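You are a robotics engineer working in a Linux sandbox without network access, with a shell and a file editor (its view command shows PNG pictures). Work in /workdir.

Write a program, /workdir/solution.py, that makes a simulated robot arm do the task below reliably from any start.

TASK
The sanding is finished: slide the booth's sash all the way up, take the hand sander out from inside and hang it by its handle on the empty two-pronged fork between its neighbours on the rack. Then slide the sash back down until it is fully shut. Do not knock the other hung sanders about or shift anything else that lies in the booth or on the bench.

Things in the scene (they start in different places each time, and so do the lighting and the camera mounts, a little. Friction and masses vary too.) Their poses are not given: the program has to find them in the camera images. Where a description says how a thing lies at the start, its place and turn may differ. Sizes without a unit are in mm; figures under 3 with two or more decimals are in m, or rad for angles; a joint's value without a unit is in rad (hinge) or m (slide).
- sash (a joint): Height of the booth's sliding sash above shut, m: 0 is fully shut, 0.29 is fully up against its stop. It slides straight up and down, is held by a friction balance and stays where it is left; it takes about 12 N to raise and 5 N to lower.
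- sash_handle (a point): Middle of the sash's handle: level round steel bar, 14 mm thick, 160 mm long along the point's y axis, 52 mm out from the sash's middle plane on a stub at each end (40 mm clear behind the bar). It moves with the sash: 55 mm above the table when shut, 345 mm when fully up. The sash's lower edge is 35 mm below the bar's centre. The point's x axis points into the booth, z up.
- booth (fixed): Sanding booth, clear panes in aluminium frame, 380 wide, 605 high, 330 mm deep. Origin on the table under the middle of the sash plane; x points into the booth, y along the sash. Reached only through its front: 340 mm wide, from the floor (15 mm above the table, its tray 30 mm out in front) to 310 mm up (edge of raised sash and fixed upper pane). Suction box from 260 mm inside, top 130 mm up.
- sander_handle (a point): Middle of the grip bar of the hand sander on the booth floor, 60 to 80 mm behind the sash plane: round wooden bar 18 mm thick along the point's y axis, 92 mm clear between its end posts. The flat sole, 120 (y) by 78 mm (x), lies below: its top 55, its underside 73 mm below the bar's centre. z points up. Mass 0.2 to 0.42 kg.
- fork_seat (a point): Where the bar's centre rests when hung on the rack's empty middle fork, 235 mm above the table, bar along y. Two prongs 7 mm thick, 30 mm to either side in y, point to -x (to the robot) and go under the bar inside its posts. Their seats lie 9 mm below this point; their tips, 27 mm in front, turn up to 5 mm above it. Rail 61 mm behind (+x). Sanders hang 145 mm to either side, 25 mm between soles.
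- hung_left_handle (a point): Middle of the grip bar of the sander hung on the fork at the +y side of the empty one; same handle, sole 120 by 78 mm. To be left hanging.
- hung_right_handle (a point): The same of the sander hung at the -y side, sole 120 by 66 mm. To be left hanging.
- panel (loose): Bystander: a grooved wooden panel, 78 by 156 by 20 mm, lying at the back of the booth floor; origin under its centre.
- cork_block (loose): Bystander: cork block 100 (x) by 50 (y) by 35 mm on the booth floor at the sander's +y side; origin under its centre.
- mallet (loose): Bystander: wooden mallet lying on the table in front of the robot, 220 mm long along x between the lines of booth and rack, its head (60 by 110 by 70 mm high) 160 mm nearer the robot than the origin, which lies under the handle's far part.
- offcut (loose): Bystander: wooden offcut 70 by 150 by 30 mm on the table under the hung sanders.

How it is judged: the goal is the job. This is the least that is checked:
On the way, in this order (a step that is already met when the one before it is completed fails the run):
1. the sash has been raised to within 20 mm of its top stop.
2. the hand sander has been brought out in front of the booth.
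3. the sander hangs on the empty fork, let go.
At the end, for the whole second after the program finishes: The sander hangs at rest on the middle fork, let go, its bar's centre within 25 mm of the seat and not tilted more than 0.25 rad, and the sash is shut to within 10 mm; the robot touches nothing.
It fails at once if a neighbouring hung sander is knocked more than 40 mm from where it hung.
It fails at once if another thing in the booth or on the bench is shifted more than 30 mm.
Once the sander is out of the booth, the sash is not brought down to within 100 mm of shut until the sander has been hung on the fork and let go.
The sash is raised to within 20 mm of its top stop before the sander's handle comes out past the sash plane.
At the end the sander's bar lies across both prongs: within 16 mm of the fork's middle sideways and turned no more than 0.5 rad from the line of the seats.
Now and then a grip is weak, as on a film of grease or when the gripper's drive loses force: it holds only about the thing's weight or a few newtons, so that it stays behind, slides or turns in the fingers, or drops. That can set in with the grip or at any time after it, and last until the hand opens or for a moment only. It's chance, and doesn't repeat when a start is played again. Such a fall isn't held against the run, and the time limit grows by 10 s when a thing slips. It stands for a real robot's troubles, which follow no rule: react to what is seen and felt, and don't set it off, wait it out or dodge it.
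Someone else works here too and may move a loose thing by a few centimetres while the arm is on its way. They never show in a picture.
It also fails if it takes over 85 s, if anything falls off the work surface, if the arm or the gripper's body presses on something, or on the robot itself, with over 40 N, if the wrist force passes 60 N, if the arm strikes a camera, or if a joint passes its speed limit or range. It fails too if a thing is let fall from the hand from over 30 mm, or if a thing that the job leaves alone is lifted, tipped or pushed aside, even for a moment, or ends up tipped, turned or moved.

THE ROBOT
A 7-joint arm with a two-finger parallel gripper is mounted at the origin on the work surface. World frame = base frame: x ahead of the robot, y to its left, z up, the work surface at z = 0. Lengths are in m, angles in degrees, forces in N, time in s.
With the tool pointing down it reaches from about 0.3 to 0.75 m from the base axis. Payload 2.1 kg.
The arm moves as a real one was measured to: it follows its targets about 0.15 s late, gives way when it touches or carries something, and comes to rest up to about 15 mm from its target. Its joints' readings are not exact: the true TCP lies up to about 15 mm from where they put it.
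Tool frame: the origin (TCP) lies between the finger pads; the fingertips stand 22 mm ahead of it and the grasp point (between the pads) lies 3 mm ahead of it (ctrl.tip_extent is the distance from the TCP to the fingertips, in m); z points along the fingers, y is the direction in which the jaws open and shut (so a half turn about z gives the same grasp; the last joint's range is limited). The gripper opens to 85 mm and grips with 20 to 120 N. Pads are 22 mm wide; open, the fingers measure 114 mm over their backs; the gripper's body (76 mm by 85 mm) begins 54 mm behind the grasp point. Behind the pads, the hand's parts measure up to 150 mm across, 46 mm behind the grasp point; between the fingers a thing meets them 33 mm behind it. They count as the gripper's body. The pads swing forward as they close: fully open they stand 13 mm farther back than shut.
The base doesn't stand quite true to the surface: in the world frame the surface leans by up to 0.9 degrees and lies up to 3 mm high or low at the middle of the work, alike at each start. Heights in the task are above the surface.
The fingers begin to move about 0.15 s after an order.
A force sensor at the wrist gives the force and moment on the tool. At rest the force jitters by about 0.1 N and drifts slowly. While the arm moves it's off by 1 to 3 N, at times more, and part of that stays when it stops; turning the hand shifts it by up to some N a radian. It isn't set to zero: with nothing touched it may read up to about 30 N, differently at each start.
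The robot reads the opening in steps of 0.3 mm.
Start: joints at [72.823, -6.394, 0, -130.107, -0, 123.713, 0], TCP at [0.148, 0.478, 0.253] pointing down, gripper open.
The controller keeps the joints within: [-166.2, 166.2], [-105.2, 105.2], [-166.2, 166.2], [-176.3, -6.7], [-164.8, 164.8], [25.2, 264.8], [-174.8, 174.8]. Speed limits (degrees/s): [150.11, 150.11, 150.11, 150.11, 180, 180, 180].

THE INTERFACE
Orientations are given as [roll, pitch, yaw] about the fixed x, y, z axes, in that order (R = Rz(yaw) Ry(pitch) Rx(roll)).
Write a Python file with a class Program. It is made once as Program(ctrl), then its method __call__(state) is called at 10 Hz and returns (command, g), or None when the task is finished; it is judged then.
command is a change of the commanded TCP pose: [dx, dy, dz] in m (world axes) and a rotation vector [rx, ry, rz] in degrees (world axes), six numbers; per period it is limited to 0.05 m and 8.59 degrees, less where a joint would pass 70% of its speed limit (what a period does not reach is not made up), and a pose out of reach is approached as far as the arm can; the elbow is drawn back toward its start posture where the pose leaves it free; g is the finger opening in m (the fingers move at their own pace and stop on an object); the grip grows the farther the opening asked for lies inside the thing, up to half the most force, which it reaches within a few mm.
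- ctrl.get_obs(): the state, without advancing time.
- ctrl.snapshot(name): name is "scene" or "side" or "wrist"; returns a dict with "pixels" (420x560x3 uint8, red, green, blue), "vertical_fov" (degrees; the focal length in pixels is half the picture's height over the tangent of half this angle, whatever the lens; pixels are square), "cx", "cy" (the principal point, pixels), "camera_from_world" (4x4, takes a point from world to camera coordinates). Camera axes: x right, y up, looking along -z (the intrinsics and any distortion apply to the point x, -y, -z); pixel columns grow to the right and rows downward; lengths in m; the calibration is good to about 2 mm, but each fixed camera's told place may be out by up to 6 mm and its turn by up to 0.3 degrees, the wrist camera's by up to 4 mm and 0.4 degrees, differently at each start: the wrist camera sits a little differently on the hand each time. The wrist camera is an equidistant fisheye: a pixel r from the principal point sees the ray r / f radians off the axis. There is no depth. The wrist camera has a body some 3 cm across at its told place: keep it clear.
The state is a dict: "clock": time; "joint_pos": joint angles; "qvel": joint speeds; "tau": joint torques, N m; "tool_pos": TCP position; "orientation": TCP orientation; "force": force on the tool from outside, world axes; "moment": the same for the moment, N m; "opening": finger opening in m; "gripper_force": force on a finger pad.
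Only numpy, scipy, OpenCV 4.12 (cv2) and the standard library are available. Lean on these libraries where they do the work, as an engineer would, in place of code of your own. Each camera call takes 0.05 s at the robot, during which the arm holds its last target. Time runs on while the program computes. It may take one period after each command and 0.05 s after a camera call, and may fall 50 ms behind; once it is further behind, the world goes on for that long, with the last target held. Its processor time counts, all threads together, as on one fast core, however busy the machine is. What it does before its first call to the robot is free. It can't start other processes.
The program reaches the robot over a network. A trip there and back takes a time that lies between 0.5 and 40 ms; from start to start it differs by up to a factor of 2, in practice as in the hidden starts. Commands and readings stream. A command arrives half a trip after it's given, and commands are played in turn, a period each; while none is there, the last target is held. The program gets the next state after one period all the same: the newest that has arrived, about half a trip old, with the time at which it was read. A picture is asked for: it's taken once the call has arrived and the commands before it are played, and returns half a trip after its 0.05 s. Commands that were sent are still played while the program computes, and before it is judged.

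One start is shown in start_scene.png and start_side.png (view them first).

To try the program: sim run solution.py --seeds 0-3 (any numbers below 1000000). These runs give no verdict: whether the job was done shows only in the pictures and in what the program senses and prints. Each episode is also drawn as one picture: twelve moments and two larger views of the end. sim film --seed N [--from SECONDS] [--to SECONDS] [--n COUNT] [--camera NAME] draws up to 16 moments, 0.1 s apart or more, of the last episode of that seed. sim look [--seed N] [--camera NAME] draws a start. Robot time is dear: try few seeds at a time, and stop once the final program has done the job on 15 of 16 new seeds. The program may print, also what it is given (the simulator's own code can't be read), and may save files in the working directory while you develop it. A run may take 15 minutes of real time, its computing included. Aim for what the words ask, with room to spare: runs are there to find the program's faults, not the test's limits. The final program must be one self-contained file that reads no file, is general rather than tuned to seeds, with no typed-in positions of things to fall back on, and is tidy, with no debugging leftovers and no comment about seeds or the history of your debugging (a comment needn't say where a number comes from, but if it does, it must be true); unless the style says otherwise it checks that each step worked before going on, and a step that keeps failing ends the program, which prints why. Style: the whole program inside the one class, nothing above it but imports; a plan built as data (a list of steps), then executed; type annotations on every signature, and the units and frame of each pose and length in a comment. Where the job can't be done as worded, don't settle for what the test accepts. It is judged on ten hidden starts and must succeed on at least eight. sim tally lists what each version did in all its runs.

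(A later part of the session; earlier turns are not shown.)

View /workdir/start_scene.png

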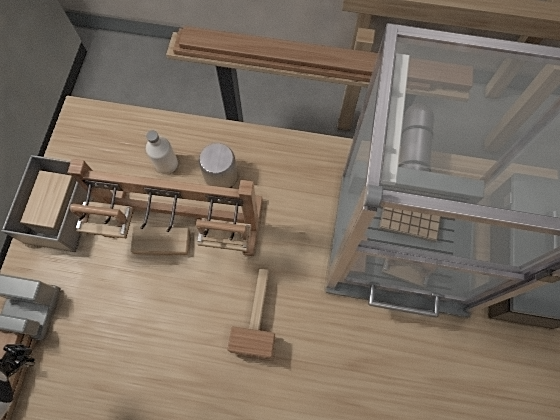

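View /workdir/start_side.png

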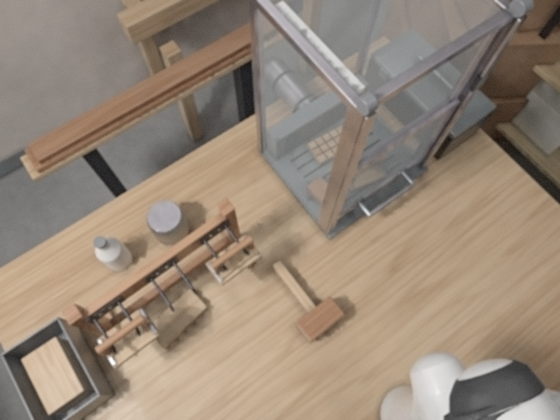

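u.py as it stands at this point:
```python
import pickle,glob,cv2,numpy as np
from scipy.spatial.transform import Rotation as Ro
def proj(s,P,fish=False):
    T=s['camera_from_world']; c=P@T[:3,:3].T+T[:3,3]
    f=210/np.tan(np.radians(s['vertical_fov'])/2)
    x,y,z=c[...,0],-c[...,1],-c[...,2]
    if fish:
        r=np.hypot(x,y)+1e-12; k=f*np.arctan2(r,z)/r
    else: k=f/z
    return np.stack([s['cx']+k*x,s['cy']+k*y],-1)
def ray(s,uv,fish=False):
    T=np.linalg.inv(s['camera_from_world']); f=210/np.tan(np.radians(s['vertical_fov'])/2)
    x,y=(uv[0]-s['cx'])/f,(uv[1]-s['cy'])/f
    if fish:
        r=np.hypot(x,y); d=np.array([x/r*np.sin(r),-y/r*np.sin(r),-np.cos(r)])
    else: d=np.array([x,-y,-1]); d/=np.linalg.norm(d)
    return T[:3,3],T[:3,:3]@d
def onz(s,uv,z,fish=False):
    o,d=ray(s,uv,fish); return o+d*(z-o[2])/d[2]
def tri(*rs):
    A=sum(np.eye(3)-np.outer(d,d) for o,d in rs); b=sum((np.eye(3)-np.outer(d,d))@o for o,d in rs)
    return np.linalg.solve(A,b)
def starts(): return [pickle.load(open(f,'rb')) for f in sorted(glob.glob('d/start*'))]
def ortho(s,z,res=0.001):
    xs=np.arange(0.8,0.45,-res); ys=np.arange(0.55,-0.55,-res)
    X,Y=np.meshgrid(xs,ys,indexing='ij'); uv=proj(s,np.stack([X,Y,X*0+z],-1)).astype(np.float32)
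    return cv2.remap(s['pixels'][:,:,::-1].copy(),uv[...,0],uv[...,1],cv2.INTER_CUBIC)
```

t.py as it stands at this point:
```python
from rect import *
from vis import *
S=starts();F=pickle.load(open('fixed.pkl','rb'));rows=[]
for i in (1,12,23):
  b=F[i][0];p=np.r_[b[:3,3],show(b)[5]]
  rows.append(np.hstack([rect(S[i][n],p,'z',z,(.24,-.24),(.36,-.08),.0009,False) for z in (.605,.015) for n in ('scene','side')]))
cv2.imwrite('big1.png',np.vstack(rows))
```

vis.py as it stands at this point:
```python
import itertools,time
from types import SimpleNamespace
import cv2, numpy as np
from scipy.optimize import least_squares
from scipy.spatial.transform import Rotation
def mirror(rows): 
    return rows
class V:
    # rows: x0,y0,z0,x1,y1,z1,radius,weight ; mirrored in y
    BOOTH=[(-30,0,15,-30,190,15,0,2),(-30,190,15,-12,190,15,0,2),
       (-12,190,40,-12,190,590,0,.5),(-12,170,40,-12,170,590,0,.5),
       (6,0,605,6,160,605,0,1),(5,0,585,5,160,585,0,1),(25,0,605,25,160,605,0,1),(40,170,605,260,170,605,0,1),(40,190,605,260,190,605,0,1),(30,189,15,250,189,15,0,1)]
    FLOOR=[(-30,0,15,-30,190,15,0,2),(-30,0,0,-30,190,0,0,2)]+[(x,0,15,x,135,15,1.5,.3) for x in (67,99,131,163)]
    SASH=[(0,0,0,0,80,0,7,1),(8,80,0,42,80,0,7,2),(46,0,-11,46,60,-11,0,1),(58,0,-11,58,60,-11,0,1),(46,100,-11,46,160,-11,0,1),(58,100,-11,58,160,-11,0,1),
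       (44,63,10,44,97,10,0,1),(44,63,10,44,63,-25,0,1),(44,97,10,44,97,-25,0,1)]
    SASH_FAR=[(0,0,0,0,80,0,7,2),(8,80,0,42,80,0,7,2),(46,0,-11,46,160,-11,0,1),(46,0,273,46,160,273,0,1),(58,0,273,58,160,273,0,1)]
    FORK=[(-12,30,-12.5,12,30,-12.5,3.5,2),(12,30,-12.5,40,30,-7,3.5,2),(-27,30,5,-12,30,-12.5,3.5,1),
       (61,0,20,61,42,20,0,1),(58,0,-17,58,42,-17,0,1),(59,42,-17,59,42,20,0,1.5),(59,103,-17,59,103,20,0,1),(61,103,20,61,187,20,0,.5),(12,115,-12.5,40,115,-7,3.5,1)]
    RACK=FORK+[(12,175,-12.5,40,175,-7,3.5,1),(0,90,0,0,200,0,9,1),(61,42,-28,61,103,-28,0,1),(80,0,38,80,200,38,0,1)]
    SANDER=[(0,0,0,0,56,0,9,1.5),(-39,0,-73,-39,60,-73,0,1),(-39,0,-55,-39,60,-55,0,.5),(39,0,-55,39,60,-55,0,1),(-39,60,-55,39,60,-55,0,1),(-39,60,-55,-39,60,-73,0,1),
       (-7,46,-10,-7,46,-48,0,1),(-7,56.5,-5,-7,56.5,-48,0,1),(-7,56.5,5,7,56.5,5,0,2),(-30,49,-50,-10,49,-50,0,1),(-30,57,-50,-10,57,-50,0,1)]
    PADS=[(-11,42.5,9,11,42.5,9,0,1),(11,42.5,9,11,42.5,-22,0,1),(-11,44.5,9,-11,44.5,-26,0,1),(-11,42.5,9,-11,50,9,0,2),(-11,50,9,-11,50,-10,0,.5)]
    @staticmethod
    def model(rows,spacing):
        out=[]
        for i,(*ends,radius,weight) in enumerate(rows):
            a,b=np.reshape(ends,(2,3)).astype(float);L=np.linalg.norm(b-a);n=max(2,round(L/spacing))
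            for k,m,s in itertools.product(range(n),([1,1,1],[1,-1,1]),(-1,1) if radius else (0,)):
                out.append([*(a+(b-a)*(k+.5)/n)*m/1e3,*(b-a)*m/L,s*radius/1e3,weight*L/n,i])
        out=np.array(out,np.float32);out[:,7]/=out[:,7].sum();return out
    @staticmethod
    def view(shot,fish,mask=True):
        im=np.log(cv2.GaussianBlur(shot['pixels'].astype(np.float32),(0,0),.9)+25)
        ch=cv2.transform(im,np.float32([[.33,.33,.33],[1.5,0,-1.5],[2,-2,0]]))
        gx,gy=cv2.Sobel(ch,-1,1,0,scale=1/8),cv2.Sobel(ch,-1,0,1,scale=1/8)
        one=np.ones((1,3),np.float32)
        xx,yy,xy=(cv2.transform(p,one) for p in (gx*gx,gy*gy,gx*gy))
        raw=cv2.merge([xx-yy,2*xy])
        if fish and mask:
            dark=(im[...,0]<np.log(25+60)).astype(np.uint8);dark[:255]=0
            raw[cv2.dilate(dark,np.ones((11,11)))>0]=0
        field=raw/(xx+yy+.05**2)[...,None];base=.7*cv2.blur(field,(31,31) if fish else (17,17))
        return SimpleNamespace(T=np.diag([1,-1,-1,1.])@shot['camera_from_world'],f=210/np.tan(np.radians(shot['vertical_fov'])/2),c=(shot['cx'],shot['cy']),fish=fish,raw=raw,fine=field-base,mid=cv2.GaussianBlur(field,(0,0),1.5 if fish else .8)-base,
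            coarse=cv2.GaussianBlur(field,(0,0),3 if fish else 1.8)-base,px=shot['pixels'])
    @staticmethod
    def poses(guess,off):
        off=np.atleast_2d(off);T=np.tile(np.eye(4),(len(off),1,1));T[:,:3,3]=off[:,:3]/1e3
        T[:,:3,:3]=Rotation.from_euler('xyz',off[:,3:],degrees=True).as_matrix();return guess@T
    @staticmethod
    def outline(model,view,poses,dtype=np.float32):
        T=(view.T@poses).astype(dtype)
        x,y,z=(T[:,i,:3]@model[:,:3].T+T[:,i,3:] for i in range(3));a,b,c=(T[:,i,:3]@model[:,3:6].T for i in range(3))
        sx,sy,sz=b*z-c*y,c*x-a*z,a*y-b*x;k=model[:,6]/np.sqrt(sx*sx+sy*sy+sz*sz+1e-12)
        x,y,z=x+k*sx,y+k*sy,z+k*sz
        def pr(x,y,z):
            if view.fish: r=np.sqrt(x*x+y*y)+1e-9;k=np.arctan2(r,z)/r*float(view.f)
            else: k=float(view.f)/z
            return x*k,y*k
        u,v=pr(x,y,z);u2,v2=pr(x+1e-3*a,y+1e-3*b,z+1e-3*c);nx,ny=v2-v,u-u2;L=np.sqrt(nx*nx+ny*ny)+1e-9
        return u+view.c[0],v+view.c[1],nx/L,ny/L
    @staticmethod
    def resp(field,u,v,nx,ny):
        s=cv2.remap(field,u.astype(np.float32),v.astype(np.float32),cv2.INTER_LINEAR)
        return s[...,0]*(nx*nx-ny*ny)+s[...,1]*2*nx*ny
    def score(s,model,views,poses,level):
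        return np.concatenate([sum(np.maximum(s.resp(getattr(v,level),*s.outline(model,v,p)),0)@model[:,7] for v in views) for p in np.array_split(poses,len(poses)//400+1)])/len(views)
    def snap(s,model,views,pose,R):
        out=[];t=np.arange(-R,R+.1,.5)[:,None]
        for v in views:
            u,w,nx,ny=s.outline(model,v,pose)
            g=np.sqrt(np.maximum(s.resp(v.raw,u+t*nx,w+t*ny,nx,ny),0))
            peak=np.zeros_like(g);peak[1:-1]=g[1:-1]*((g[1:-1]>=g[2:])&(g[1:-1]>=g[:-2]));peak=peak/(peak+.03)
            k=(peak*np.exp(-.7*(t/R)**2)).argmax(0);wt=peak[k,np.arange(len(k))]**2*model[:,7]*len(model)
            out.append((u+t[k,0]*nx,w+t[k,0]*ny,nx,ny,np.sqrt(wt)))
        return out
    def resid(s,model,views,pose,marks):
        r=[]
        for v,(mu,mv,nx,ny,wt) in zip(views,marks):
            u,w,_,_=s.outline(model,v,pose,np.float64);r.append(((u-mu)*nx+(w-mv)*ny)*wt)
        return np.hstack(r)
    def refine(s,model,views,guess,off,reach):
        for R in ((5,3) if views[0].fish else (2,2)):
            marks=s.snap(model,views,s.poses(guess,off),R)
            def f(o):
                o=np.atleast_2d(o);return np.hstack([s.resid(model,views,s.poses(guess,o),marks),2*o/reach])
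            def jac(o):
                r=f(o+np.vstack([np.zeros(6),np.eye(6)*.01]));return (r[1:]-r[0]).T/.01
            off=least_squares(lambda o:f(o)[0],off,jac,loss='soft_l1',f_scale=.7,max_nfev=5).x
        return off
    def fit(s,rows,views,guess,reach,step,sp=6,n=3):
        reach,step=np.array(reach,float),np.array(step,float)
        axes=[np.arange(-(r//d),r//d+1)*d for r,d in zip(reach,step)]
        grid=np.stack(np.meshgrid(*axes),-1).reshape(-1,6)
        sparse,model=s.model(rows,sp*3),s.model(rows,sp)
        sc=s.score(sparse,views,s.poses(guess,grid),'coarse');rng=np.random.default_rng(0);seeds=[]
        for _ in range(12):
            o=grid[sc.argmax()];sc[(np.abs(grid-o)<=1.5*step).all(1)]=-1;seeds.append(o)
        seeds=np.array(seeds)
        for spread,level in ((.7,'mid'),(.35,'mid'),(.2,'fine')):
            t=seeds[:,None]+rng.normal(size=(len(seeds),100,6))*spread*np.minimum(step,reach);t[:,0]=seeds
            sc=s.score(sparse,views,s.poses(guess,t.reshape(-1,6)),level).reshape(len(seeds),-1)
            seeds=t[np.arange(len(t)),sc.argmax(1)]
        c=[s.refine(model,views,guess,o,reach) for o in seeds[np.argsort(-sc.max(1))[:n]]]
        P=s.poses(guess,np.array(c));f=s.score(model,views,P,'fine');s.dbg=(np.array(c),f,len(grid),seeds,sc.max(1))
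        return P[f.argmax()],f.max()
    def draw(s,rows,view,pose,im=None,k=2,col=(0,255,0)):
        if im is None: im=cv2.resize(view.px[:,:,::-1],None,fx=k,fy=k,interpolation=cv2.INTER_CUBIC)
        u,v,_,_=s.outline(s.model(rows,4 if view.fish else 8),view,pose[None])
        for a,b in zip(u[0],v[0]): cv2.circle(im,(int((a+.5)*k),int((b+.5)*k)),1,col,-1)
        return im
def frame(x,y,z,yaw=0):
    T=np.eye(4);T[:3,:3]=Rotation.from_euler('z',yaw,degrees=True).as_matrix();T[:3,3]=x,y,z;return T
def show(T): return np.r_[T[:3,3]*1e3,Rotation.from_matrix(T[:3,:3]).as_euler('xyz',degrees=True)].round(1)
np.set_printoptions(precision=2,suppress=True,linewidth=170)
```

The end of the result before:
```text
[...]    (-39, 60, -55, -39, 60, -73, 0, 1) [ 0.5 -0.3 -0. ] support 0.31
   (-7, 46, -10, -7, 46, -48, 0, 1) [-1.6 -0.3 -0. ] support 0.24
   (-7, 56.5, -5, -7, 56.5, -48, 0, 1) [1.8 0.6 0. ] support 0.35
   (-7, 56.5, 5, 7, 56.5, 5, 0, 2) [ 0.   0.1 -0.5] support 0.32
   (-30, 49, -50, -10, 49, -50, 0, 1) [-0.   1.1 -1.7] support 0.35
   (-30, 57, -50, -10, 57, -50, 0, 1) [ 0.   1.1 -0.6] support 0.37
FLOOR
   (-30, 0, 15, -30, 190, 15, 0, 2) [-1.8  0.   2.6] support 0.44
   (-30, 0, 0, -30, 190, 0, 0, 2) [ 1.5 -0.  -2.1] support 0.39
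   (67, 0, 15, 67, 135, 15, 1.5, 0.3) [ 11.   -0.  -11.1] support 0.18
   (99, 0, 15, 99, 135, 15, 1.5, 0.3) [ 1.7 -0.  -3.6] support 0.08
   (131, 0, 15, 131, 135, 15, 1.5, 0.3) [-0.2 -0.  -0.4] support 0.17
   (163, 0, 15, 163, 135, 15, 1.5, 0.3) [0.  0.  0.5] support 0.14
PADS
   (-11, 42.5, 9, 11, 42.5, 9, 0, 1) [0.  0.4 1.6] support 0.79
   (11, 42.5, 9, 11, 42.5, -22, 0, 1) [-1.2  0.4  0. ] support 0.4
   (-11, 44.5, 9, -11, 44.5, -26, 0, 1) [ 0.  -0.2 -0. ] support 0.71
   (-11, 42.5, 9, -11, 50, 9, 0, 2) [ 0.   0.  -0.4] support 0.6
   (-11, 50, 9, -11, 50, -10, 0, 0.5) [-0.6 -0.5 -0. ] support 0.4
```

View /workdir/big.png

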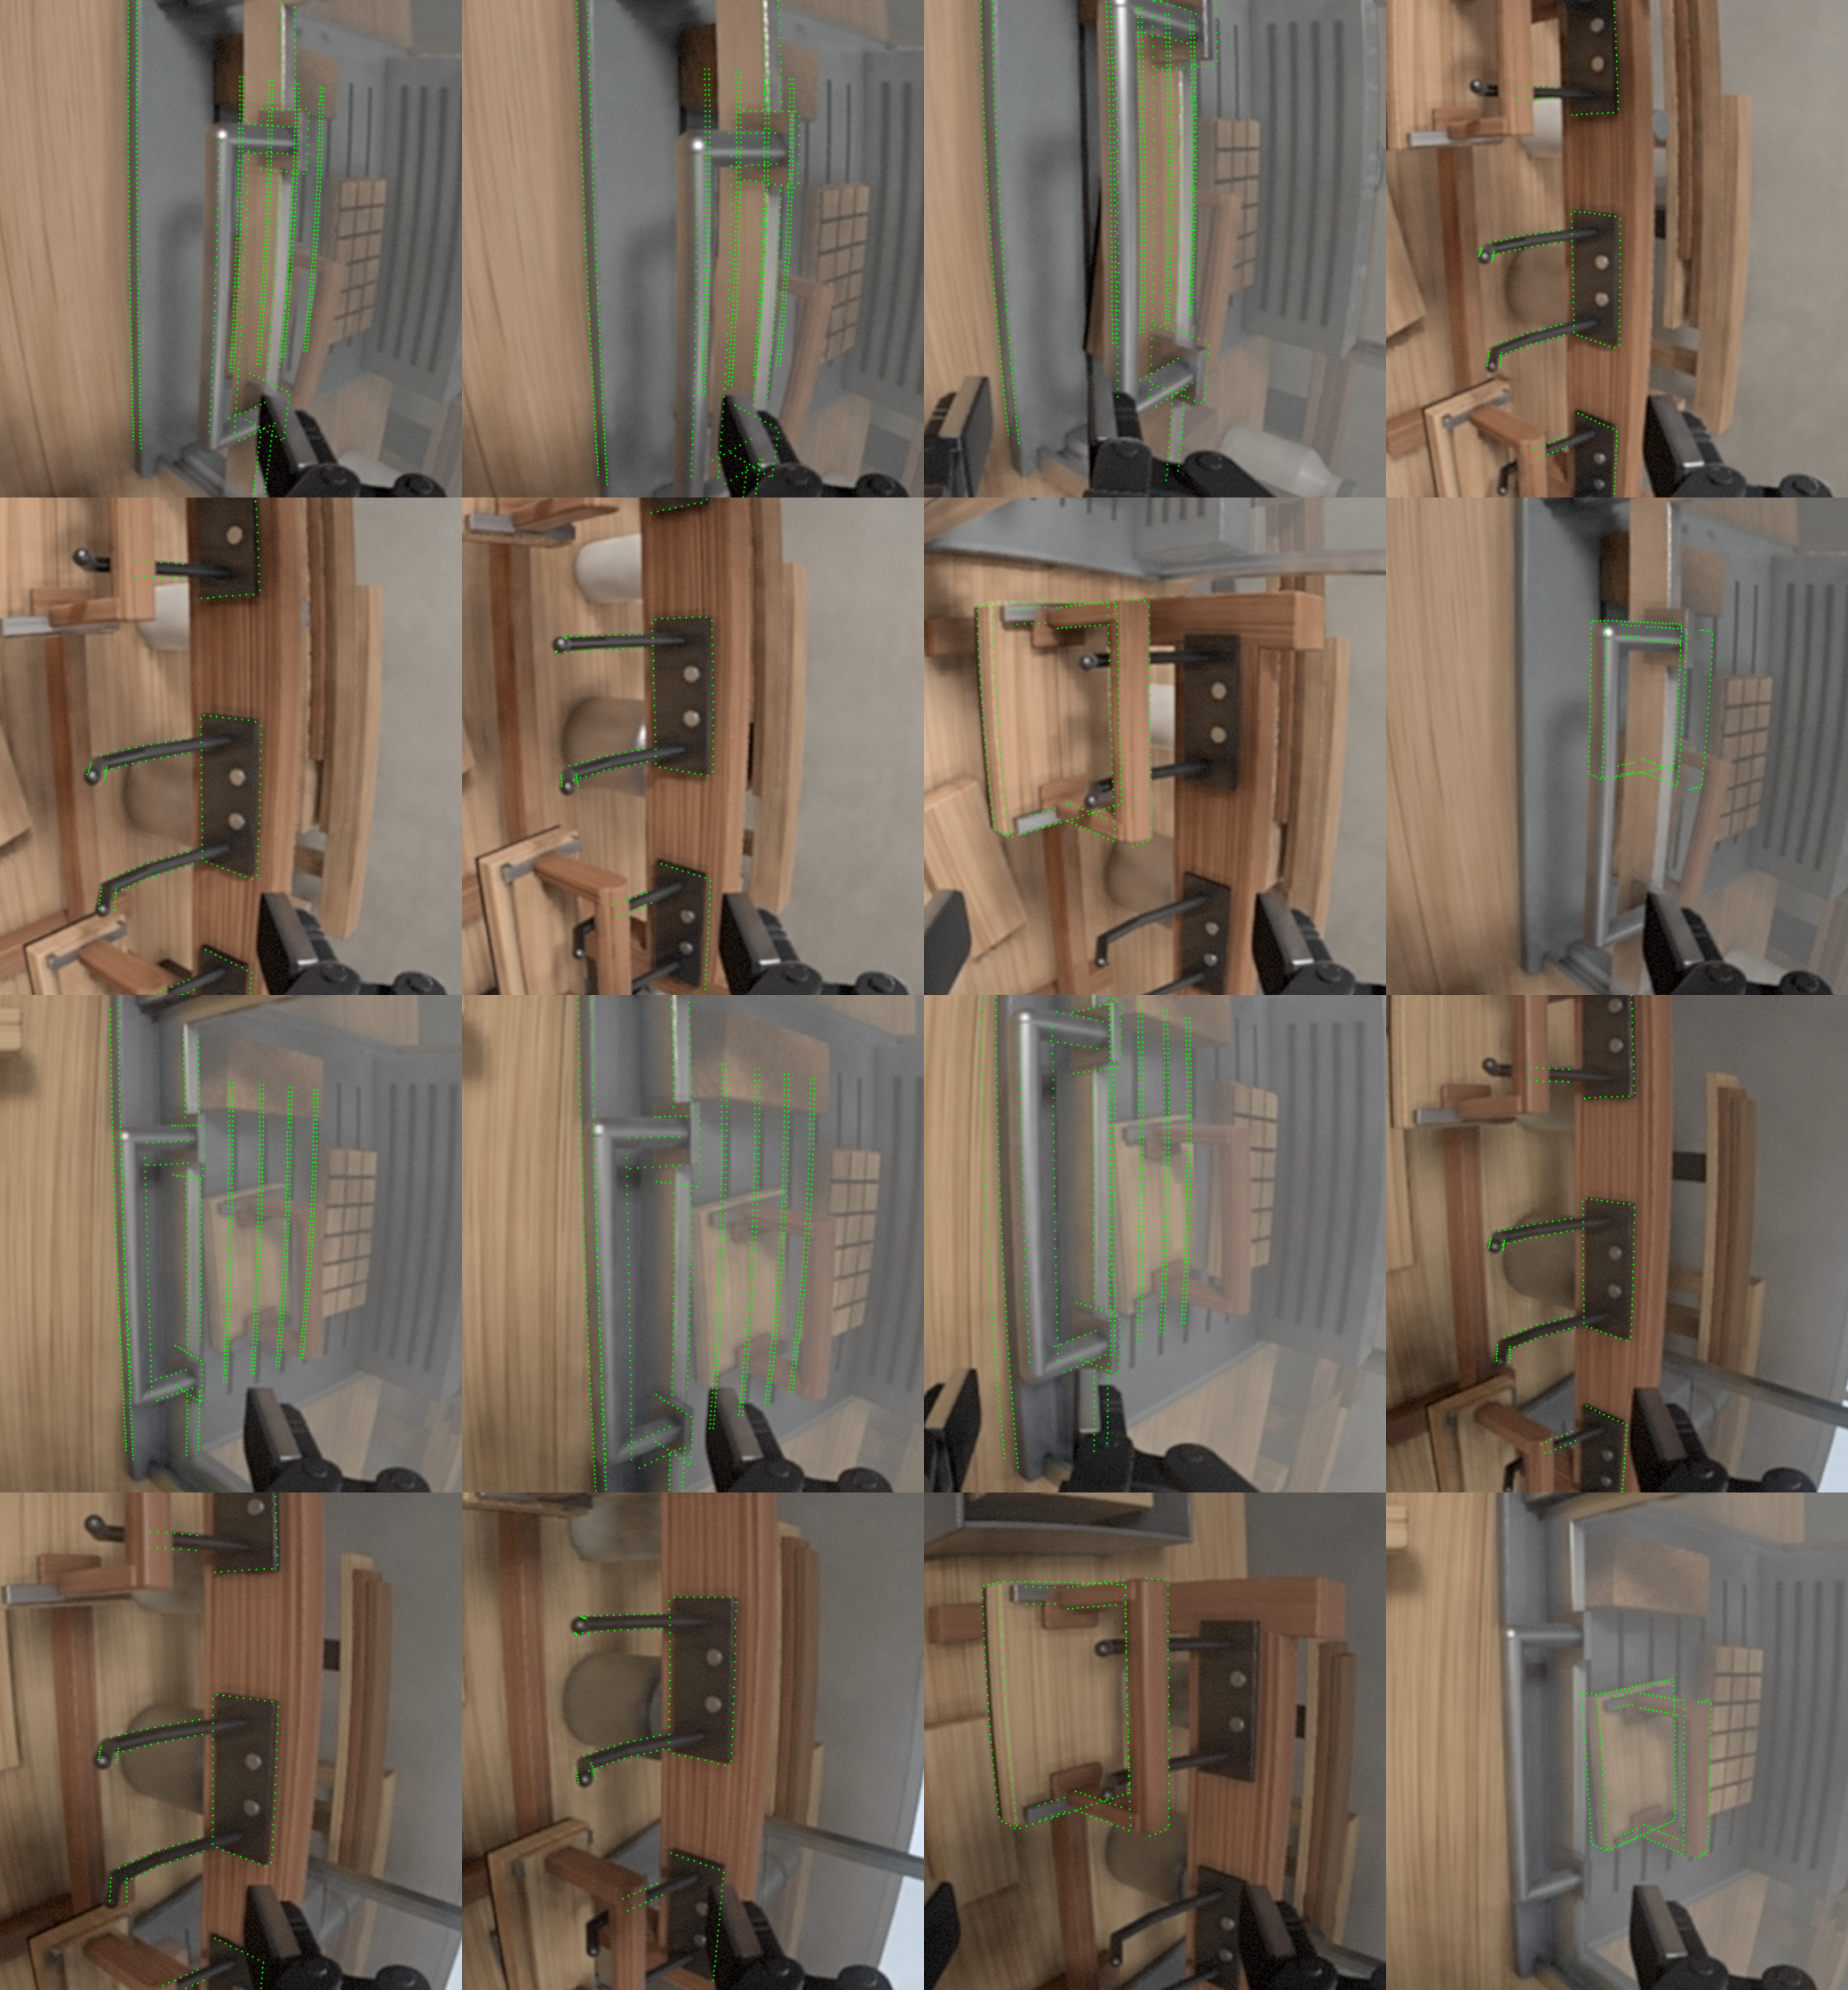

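```bash
cd /workdir; python3 -c "
from u import *
a=pickle.load(open('d/ex_000.pkl','rb'))[1];b=pickle.load(open('d/ex_001.pkl','rb'))[1]
def z(s,x0,y0,w=100,h=90,k=7): return cv2.resize(s[2]['pixels'][y0:y0+h,x0:x0+w,::-1],None,fx=k,fy=k,interpolation=cv2.INTER_CUBIC)
cv2.imwrite('big1.png',np.vstack([np.hstack([z(a[2],320,60),z(a[4],290,0),z(a[5],165,70)]),np.hstack([z(a[1],305,250),z(a[4],290,220),z(a[5],175,230)])]))
"
```

View /workdir/big1.png

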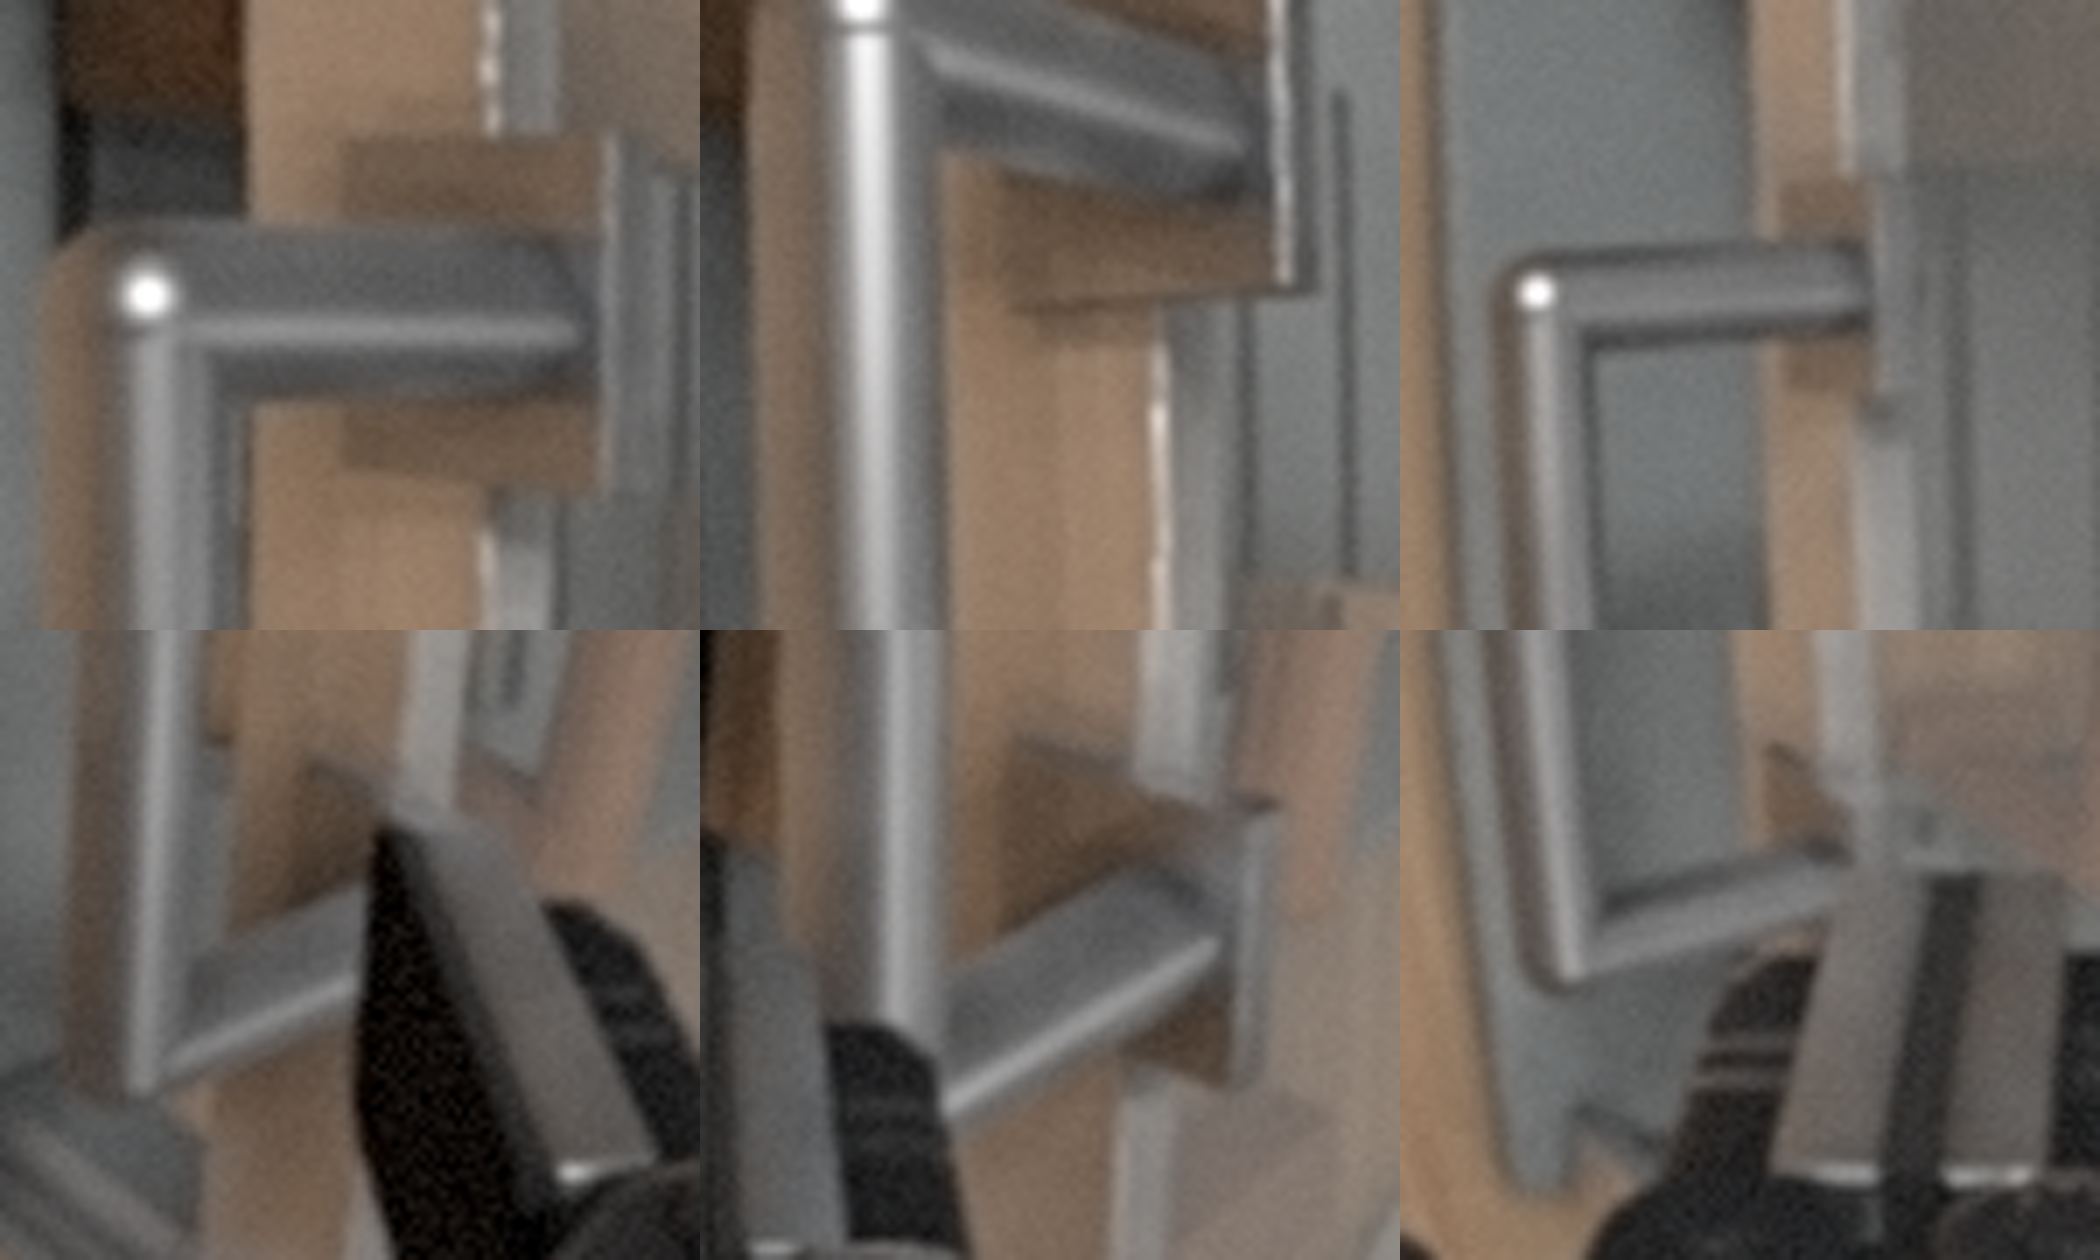

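```bash
cd /workdir; cat > t.py <<'E'
from u import *
np.set_printoptions(precision=1,suppress=True)
a=pickle.load(open('d/ex_000.pkl','rb'))[1]
O={'2':(2,320,60),'4':(4,290,0),'5':(5,165,70),'1f':(1,305,250),'5f':(5,175,230),'4f':(4,290,220)}
def r(k,x,y): i,x0,y0=O[k];return ray(a[i][2],((x+.5)/7-.5+x0,(y+.5)/7-.5+y0),True)
c=tri(r('2',135,317),r('5',142,300));f=tri(r('1f',122,415),r('5f',165,315));print(c*1e3,f*1e3,np.linalg.norm(c-f))
d=c-f;R=Ro.from_euler('z',np.arctan2(-d[0],d[1]));o=c-R.apply([0,.08,0]);L=lambda p:R.inv().apply(p-o)*1e3
print('in top',L(tri(r('2',603,490),r('4',585,290),r('5',478,405))),'out top',L(tri(r('2',610,138),r('5',468,180))),'in bot',L(tri(r('2',345,462),r('4',312,312))))
def line(*rs):
    A=[];b=[]
    for p,d in rs:
        p=L(p);d=R.inv().apply(d);n=np.array([d[2],-d[0]]);A.append(n);b.append(n@p[[0,2]])
    return np.linalg.lstsq(A,b)[0]
print('bar',line(r('2',135,550),r('4',147,400),r('5',150,550)),'front',line(r('2',483,520),r('4',455,340),r('5',450,450)),'back',line(r('2',553,520),r('4',528,340),r('5',515,450)),'bot',line(r('2',250,520),r('5',362,450)),'plate front',line(r('2',605,300),r('4',580,200),r('5',473,300)),'plate back',line(r('2',645,300),r('4',612,200),r('5',510,300)))
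E
python3 t.py
```

```text
[547.2 300.7 112.4] [536.2 135.2 117.4] 0.1659195412241282
in top [41.5 66.6 14. ] out top [42.1 95.2 14.3] in bot [ 33.5  68.9 -10.8]
bar [ 0.5 -2.2] front [49.7 -7.1] back [59.9 -6.1] bot [ 48.2 -35.1] plate front [45.3  9.9] plate back [51.2  9.8]
```

```bash
cd /workdir; python3 - <<'E'
s=open('vis.py').read()
a=s.index("    SASH=[");b=s.index("    SASH_FAR")
s=s[:a]+'''    SASH=[(0,0,0,0,78,0,7,1),(-6.3,0,3,-6.3,78,3,0,.7),(8,80,0,38,80,0,7,3),(47,0,-7,47,62,-7,0,1),(57,0,-7,57,62,-7,0,.7),(47,100,-7,47,150,-7,0,.7),(47,0,-35,47,150,-35,0,.5),
       (43,66,12,43,94,12,0,1),(43,66,12,43,66,-12,0,1.5),(43,94,12,43,94,-12,0,1)]
'''+s[b:]
s=s.replace("return np.hstack([s.resid(model,views,s.poses(guess,o),marks),2*o/reach])","r=s.resid(model,views,s.poses(guess,o),marks);return np.hstack([r/(1+(r/.8)**2)**.25,3*o/reach])").replace("jac,loss='soft_l1',f_scale=.7,max_nfev=5","jac,x_scale=np.minimum(reach,3),max_nfev=6")
s=s.replace("(61,0,20,61,42,20,0,1),(58,0,-17,58,42,-17,0,1),(59,42,-17,59,42,20,0,1.5),(59,103,-17,59,103,20,0,1),(61,103,20,61,187,20,0,.5)","(61,0,19,61,42,19,0,1),(58,0,-16,58,42,-16,0,1),(60,42.5,-16,60,42.5,19,0,1.5),(60,102.5,-16,60,102.5,19,0,1),(61,103,19,61,187,19,0,.5)")
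s=s.replace("FLOOR=[(-30,0,15,-30,190,15,0,2),(-30,0,0,-30,190,0,0,2)]+[(x,0,15,x,135,15,1.5,.3) for x in (67,99,131,163)]","FLOOR=[(-30,0,15,-30,190,15,0,1),(-30,0,0,-30,190,0,0,1)]")
s=s.replace("PADS=[(-11,42.5,9,11,42.5,9,0,1),(11,42.5,9,11,42.5,-22,0,1),(-11,44.5,9,-11,44.5,-26,0,1),(-11,42.5,9,-11,50,9,0,2),(-11,50,9,-11,50,-10,0,.5)]","PADS=[(-10,42.7,6,10,42.7,6,0,1),(11,42.7,5,11,42.7,-22,0,1),(-10.5,44.4,5,-10.5,44.4,-26,0,1),(-10.5,43,5.5,-10.5,49,5.5,0,2),(-10.5,49.5,5,-10.5,49.5,-10,0,.5)]")
open('vis.py','w').write(s)
E
OMP_NUM_THREADS=1 python3 t2.py
```

View /workdir/big.png

```text
[524.4 225.2 121.3   0.2   0.2  -4.3] [ 596.  -238.7  236.3   -0.    -1.2   -0.7]
SASH [534.3 224.  126.    0.    0.1  -2.8] 0.41 [0.43 0.43 0.37 0.35 0.34 0.34] 6975 0.1
FLOOR [586.2 221.5   4.8   0.1   0.   -2.9] 0.41 [0.44 0.43 0.43 0.43 0.4  0.32] 61 0.03
SASH [532.5 224.3 124.7   0.    0.2  -2.7] 0.34 [0.38 0.34 0.31 0.3  0.3  0.29] 6975 0.07
FLOOR [584.3 222.    3.4   0.1   0.1  -2.7] 0.34 [0.37 0.37 0.36 0.34 0.28 0.28] 61 0.03
SASH [530.5 225.4 121.   -0.1  -0.2  -2.6] 0.36 [0.36 0.33 0.33 0.32 0.32 0.31] 6975 0.08
FLOOR [583.  222.9  -3.2   0.   -0.2  -2.7] 0.31 [0.33 0.33 0.31 0.28 0.24 0.24] 61 0.03
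FORK [ 599.9 -245.1  235.8   -0.4   -1.3    0.1] 0.55 [0.58 0.57 0.57 0.57 0.54 0.53] 2197 0.04
FORK [ 600.  -244.1  236.3   -0.4   -1.3    0.1] 0.39 [0.43 0.43 0.42 0.41 0.4  0.35] 2197 0.05
FORK [ 600.2 -244.1  233.5   -0.4   -1.1   -0.3] 0.48 [0.5  0.5  0.49 0.48 0.42 0.41] 2197 0.04
SANDER [603.7 -97.4 238.7  -0.6  -2.5   0.5] 0.44 [0.45 0.43 0.42 0.37 0.36 0.34] 18207 0.11
SANDER [663.2 227.4  76.8   0.2  -0.4  -2.4] 0.27 [0.27 0.27 0.27 0.25 0.24 0.23] 28985 0.15
[ 517.4 -142.1   62.1    0.2   -0.1    4.3] [485.  312.1 242.4  -0.1  -0.1  -2.8]
SASH [ 520.9 -156.5   56.     0.1    0.2    5.6] 0.31 [0.32 0.31 0.31 0.31 0.3  0.3 ] 6975 0.07
FLOOR [ 572.6 -151.4   -0.3    0.     0.2    5.6] 0.37 [0.41 0.41 0.39 0.39 0.37 0.36] 61 0.03
SASH [ 517.9 -145.8   58.6    0.2   -0.2    5.9] 0.26 [0.28 0.26 0.25 0.25 0.25 0.24] 6975 0.07
FLOOR [ 569.8 -140.3    3.1    0.2   -0.2    5.9] 0.27 [0.29 0.28 0.28 0.27 0.24 0.23] 61 0.03
SASH [ 498.8 -147.6   77.2    0.1    0.4    5.5] 0.28 [0.28 0.28 0.26 0.26 0.24 0.23] 6975 0.08
FLOOR [ 550.2 -142.6   32.9    0.1    0.4    5.5] 0.24 [0.25 0.24 0.24 0.24 0.21 0.21] 61 0.03
FORK [488.1 311.1 239.2  -0.4  -0.3  -1.4] 0.49 [0.51 0.51 0.51 0.49 0.48 0.46] 2197 0.04
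FORK [487.8 311.7 237.8  -0.6  -0.3  -1.6] 0.36 [0.37 0.37 0.36 0.34 0.33 0.31] 2197 0.04
FORK [485.1 312.6 236.3  -0.2  -0.4  -1.7] 0.41 [0.43 0.41 0.41 0.4  0.38 0.38] 2197 0.04
SANDER [494.1 459.1 240.1  -0.6  -1.2  -1.8] 0.41 [0.41 0.4  0.34 0.34 0.32 0.32] 18207 0.11
SANDER [ 643.2 -153.7   91.5    0.1    0.6   10.7] 0.23 [0.23 0.23 0.23 0.22 0.22 0.22] 28985 0.15
[ 2.2 -1.3 -0.7] 0.68
[ 1.6  2.8 -0.1] 0.73
[ 2.9 -0.4  1.3] 0.67
[-0.1 -0.1 -1.2] 0.69
[-0.7 -0.1  3.8] 0.66
[-2.6 -0.9  2.4] 0.64
[-0.  -1.2 -2. ] 0.65
[ 0.3  1.2 -0.6] 0.69
[ 0.9  1.5 -0.7] 0.72
[-0.1 -1.5 -0.6] 0.64
[2.5 2.6 2.1] 0.74
[ 3.2 -1.1  1.7] 0.67
[-1.   0.2 -1.9] 0.66
[-0.  -1.9 -1.1] 0.68
[ 2.  -1.1 -0.1] 0.65
[-0.6  3.5 -1.5] 0.64
[ 2.1  0.7 -1.6] 0.68
[-2.5  0.8 -1.7] 0.69
[ 2.  -0.5 -2.1] 0.65
[1.2 2.1 0.8] 0.63
[-0.3 -0.2 -0.9] 0.67
[-1.1 -0.  -0.2] 0.72
[ 1.7 -0.4  1.7] 0.7
[ 1.  -0.4 -2.6] 0.68
SASH
   (0, 0, 0, 0, 78, 0, 7, 1) [-0.4  0.   0.1] support 0.38
   (-6.3, 0, 3, -6.3, 78, 3, 0, 0.7) [-1.4  0.   3.1] support 0.3
   (8, 80, 0, 38, 80, 0, 7, 3) [ 0.  -0.1 -0. ] support 0.32
   (47, 0, -7, 47, 62, -7, 0, 1) [-0.2 -0.   0.4] support 0.58
   (57, 0, -7, 57, 62, -7, 0, 0.7) [-0.9 -0.   1.6] support 0.39
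   (47, 100, -7, 47, 150, -7, 0, 0.7) [ 0.8  0.  -0.8] support 0.35
   (47, 0, -35, 47, 150, -35, 0, 0.5) [ 1.4  0.  -2.1] support 0.19
   (43, 66, 12, 43, 94, 12, 0, 1) [-2.5 -0.   0.8] support 0.18
   (43, 66, 12, 43, 66, -12, 0, 1.5) [-0.1 -1.2  0. ] support 0.15
   (43, 94, 12, 43, 94, -12, 0, 1) [-0.9  0.1  0. ] support 0.15
FORK
   (-12, 30, -12.5, 12, 30, -12.5, 3.5, 2) [-0.   0.1  0.3] support 0.52
   (12, 30, -12.5, 40, 30, -7, 3.5, 2) [-0.1  0.1  0.4] support 0.58
   (-27, 30, 5, -12, 30, -12.5, 3.5, 1) [-0.5  1.1 -0.3] support 0.31
   (61, 0, 19, 61, 42, 19, 0, 1) [ 1.3 -0.  -0.8] support 0.61
   (58, 0, -16, 58, 42, -16, 0, 1) [-2.  -0.   2.2] support 0.48
   (60, 42.5, -16, 60, 42.5, 19, 0, 1.5) [ 1.7 -0.1  0. ] support 0.6
   (60, 102.5, -16, 60, 102.5, 19, 0, 1) [-0.6 -0.6 -0. ] support 0.28
   (61, 103, 19, 61, 187, 19, 0, 0.5) [ 1.2 -0.  -1.4] support 0.13
   (12, 115, -12.5, 40, 115, -7, 3.5, 1) [-0.2 -0.3  2.5] support 0.21
SANDER
   (0, 0, 0, 0, 56, 0, 9, 1.5) [ 1.   0.  -1.2] support 0.32
   (-39, 0, -73, -39, 60, -73, 0, 1) [-0.3 -0.   0.8] support 0.53
   (-39, 0, -55, -39, 60, -55, 0, 0.5) [-3.7  0.   3.5] support 0.14
   (39, 0, -55, 39, 60, -55, 0, 1) [ 4.6  0.  -3.6] support 0.34
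   (-39, 60, -55, 39, 60, -55, 0, 1) [ 0.  -0.2 -0.3] support 0.36
   (-39, 60, -55, -39, 60, -73, 0, 1) [ 0.5 -0.2 -0. ] support 0.28
   (-7, 46, -10, -7, 46, -48, 0, 1) [-1.3  0.2 -0. ] support 0.21
   (-7, 56.5, -5, -7, 56.5, -48, 0, 1) [0.6 0.  0. ] support 0.4
   (-7, 56.5, 5, 7, 56.5, 5, 0, 2) [ 0.   0.3 -0. ] support 0.3
   (-30, 49, -50, -10, 49, -50, 0, 1) [-0.   1.7 -3. ] support 0.27
   (-30, 57, -50, -10, 57, -50, 0, 1) [0.  1.  0.1] support 0.37
FLOOR
   (-30, 0, 15, -30, 190, 15, 0, 1) [-14.5   0.   21.3] support 0.29
   (-30, 0, 0, -30, 190, 0, 0, 1) [  7.5   0.  -11. ] support 0.36
PADS
   (-10, 42.7, 6, 10, 42.7, 6, 0, 1) [-0.   0.1  0.8] support 0.81
   (11, 42.7, 5, 11, 42.7, -22, 0, 1) [-0.7  0.2 -0. ] support 0.63
   (-10.5, 44.4, 5, -10.5, 44.4, -26, 0, 1) [ 0.  -0.1 -0. ] support 0.73
   (-10.5, 43, 5.5, -10.5, 49, 5.5, 0, 2) [ 0.4 -0.   0.1] support 0.59
   (-10.5, 49.5, 5, -10.5, 49.5, -10, 0, 0.5) [-0.3 -0.  -0. ] support 0.39
```

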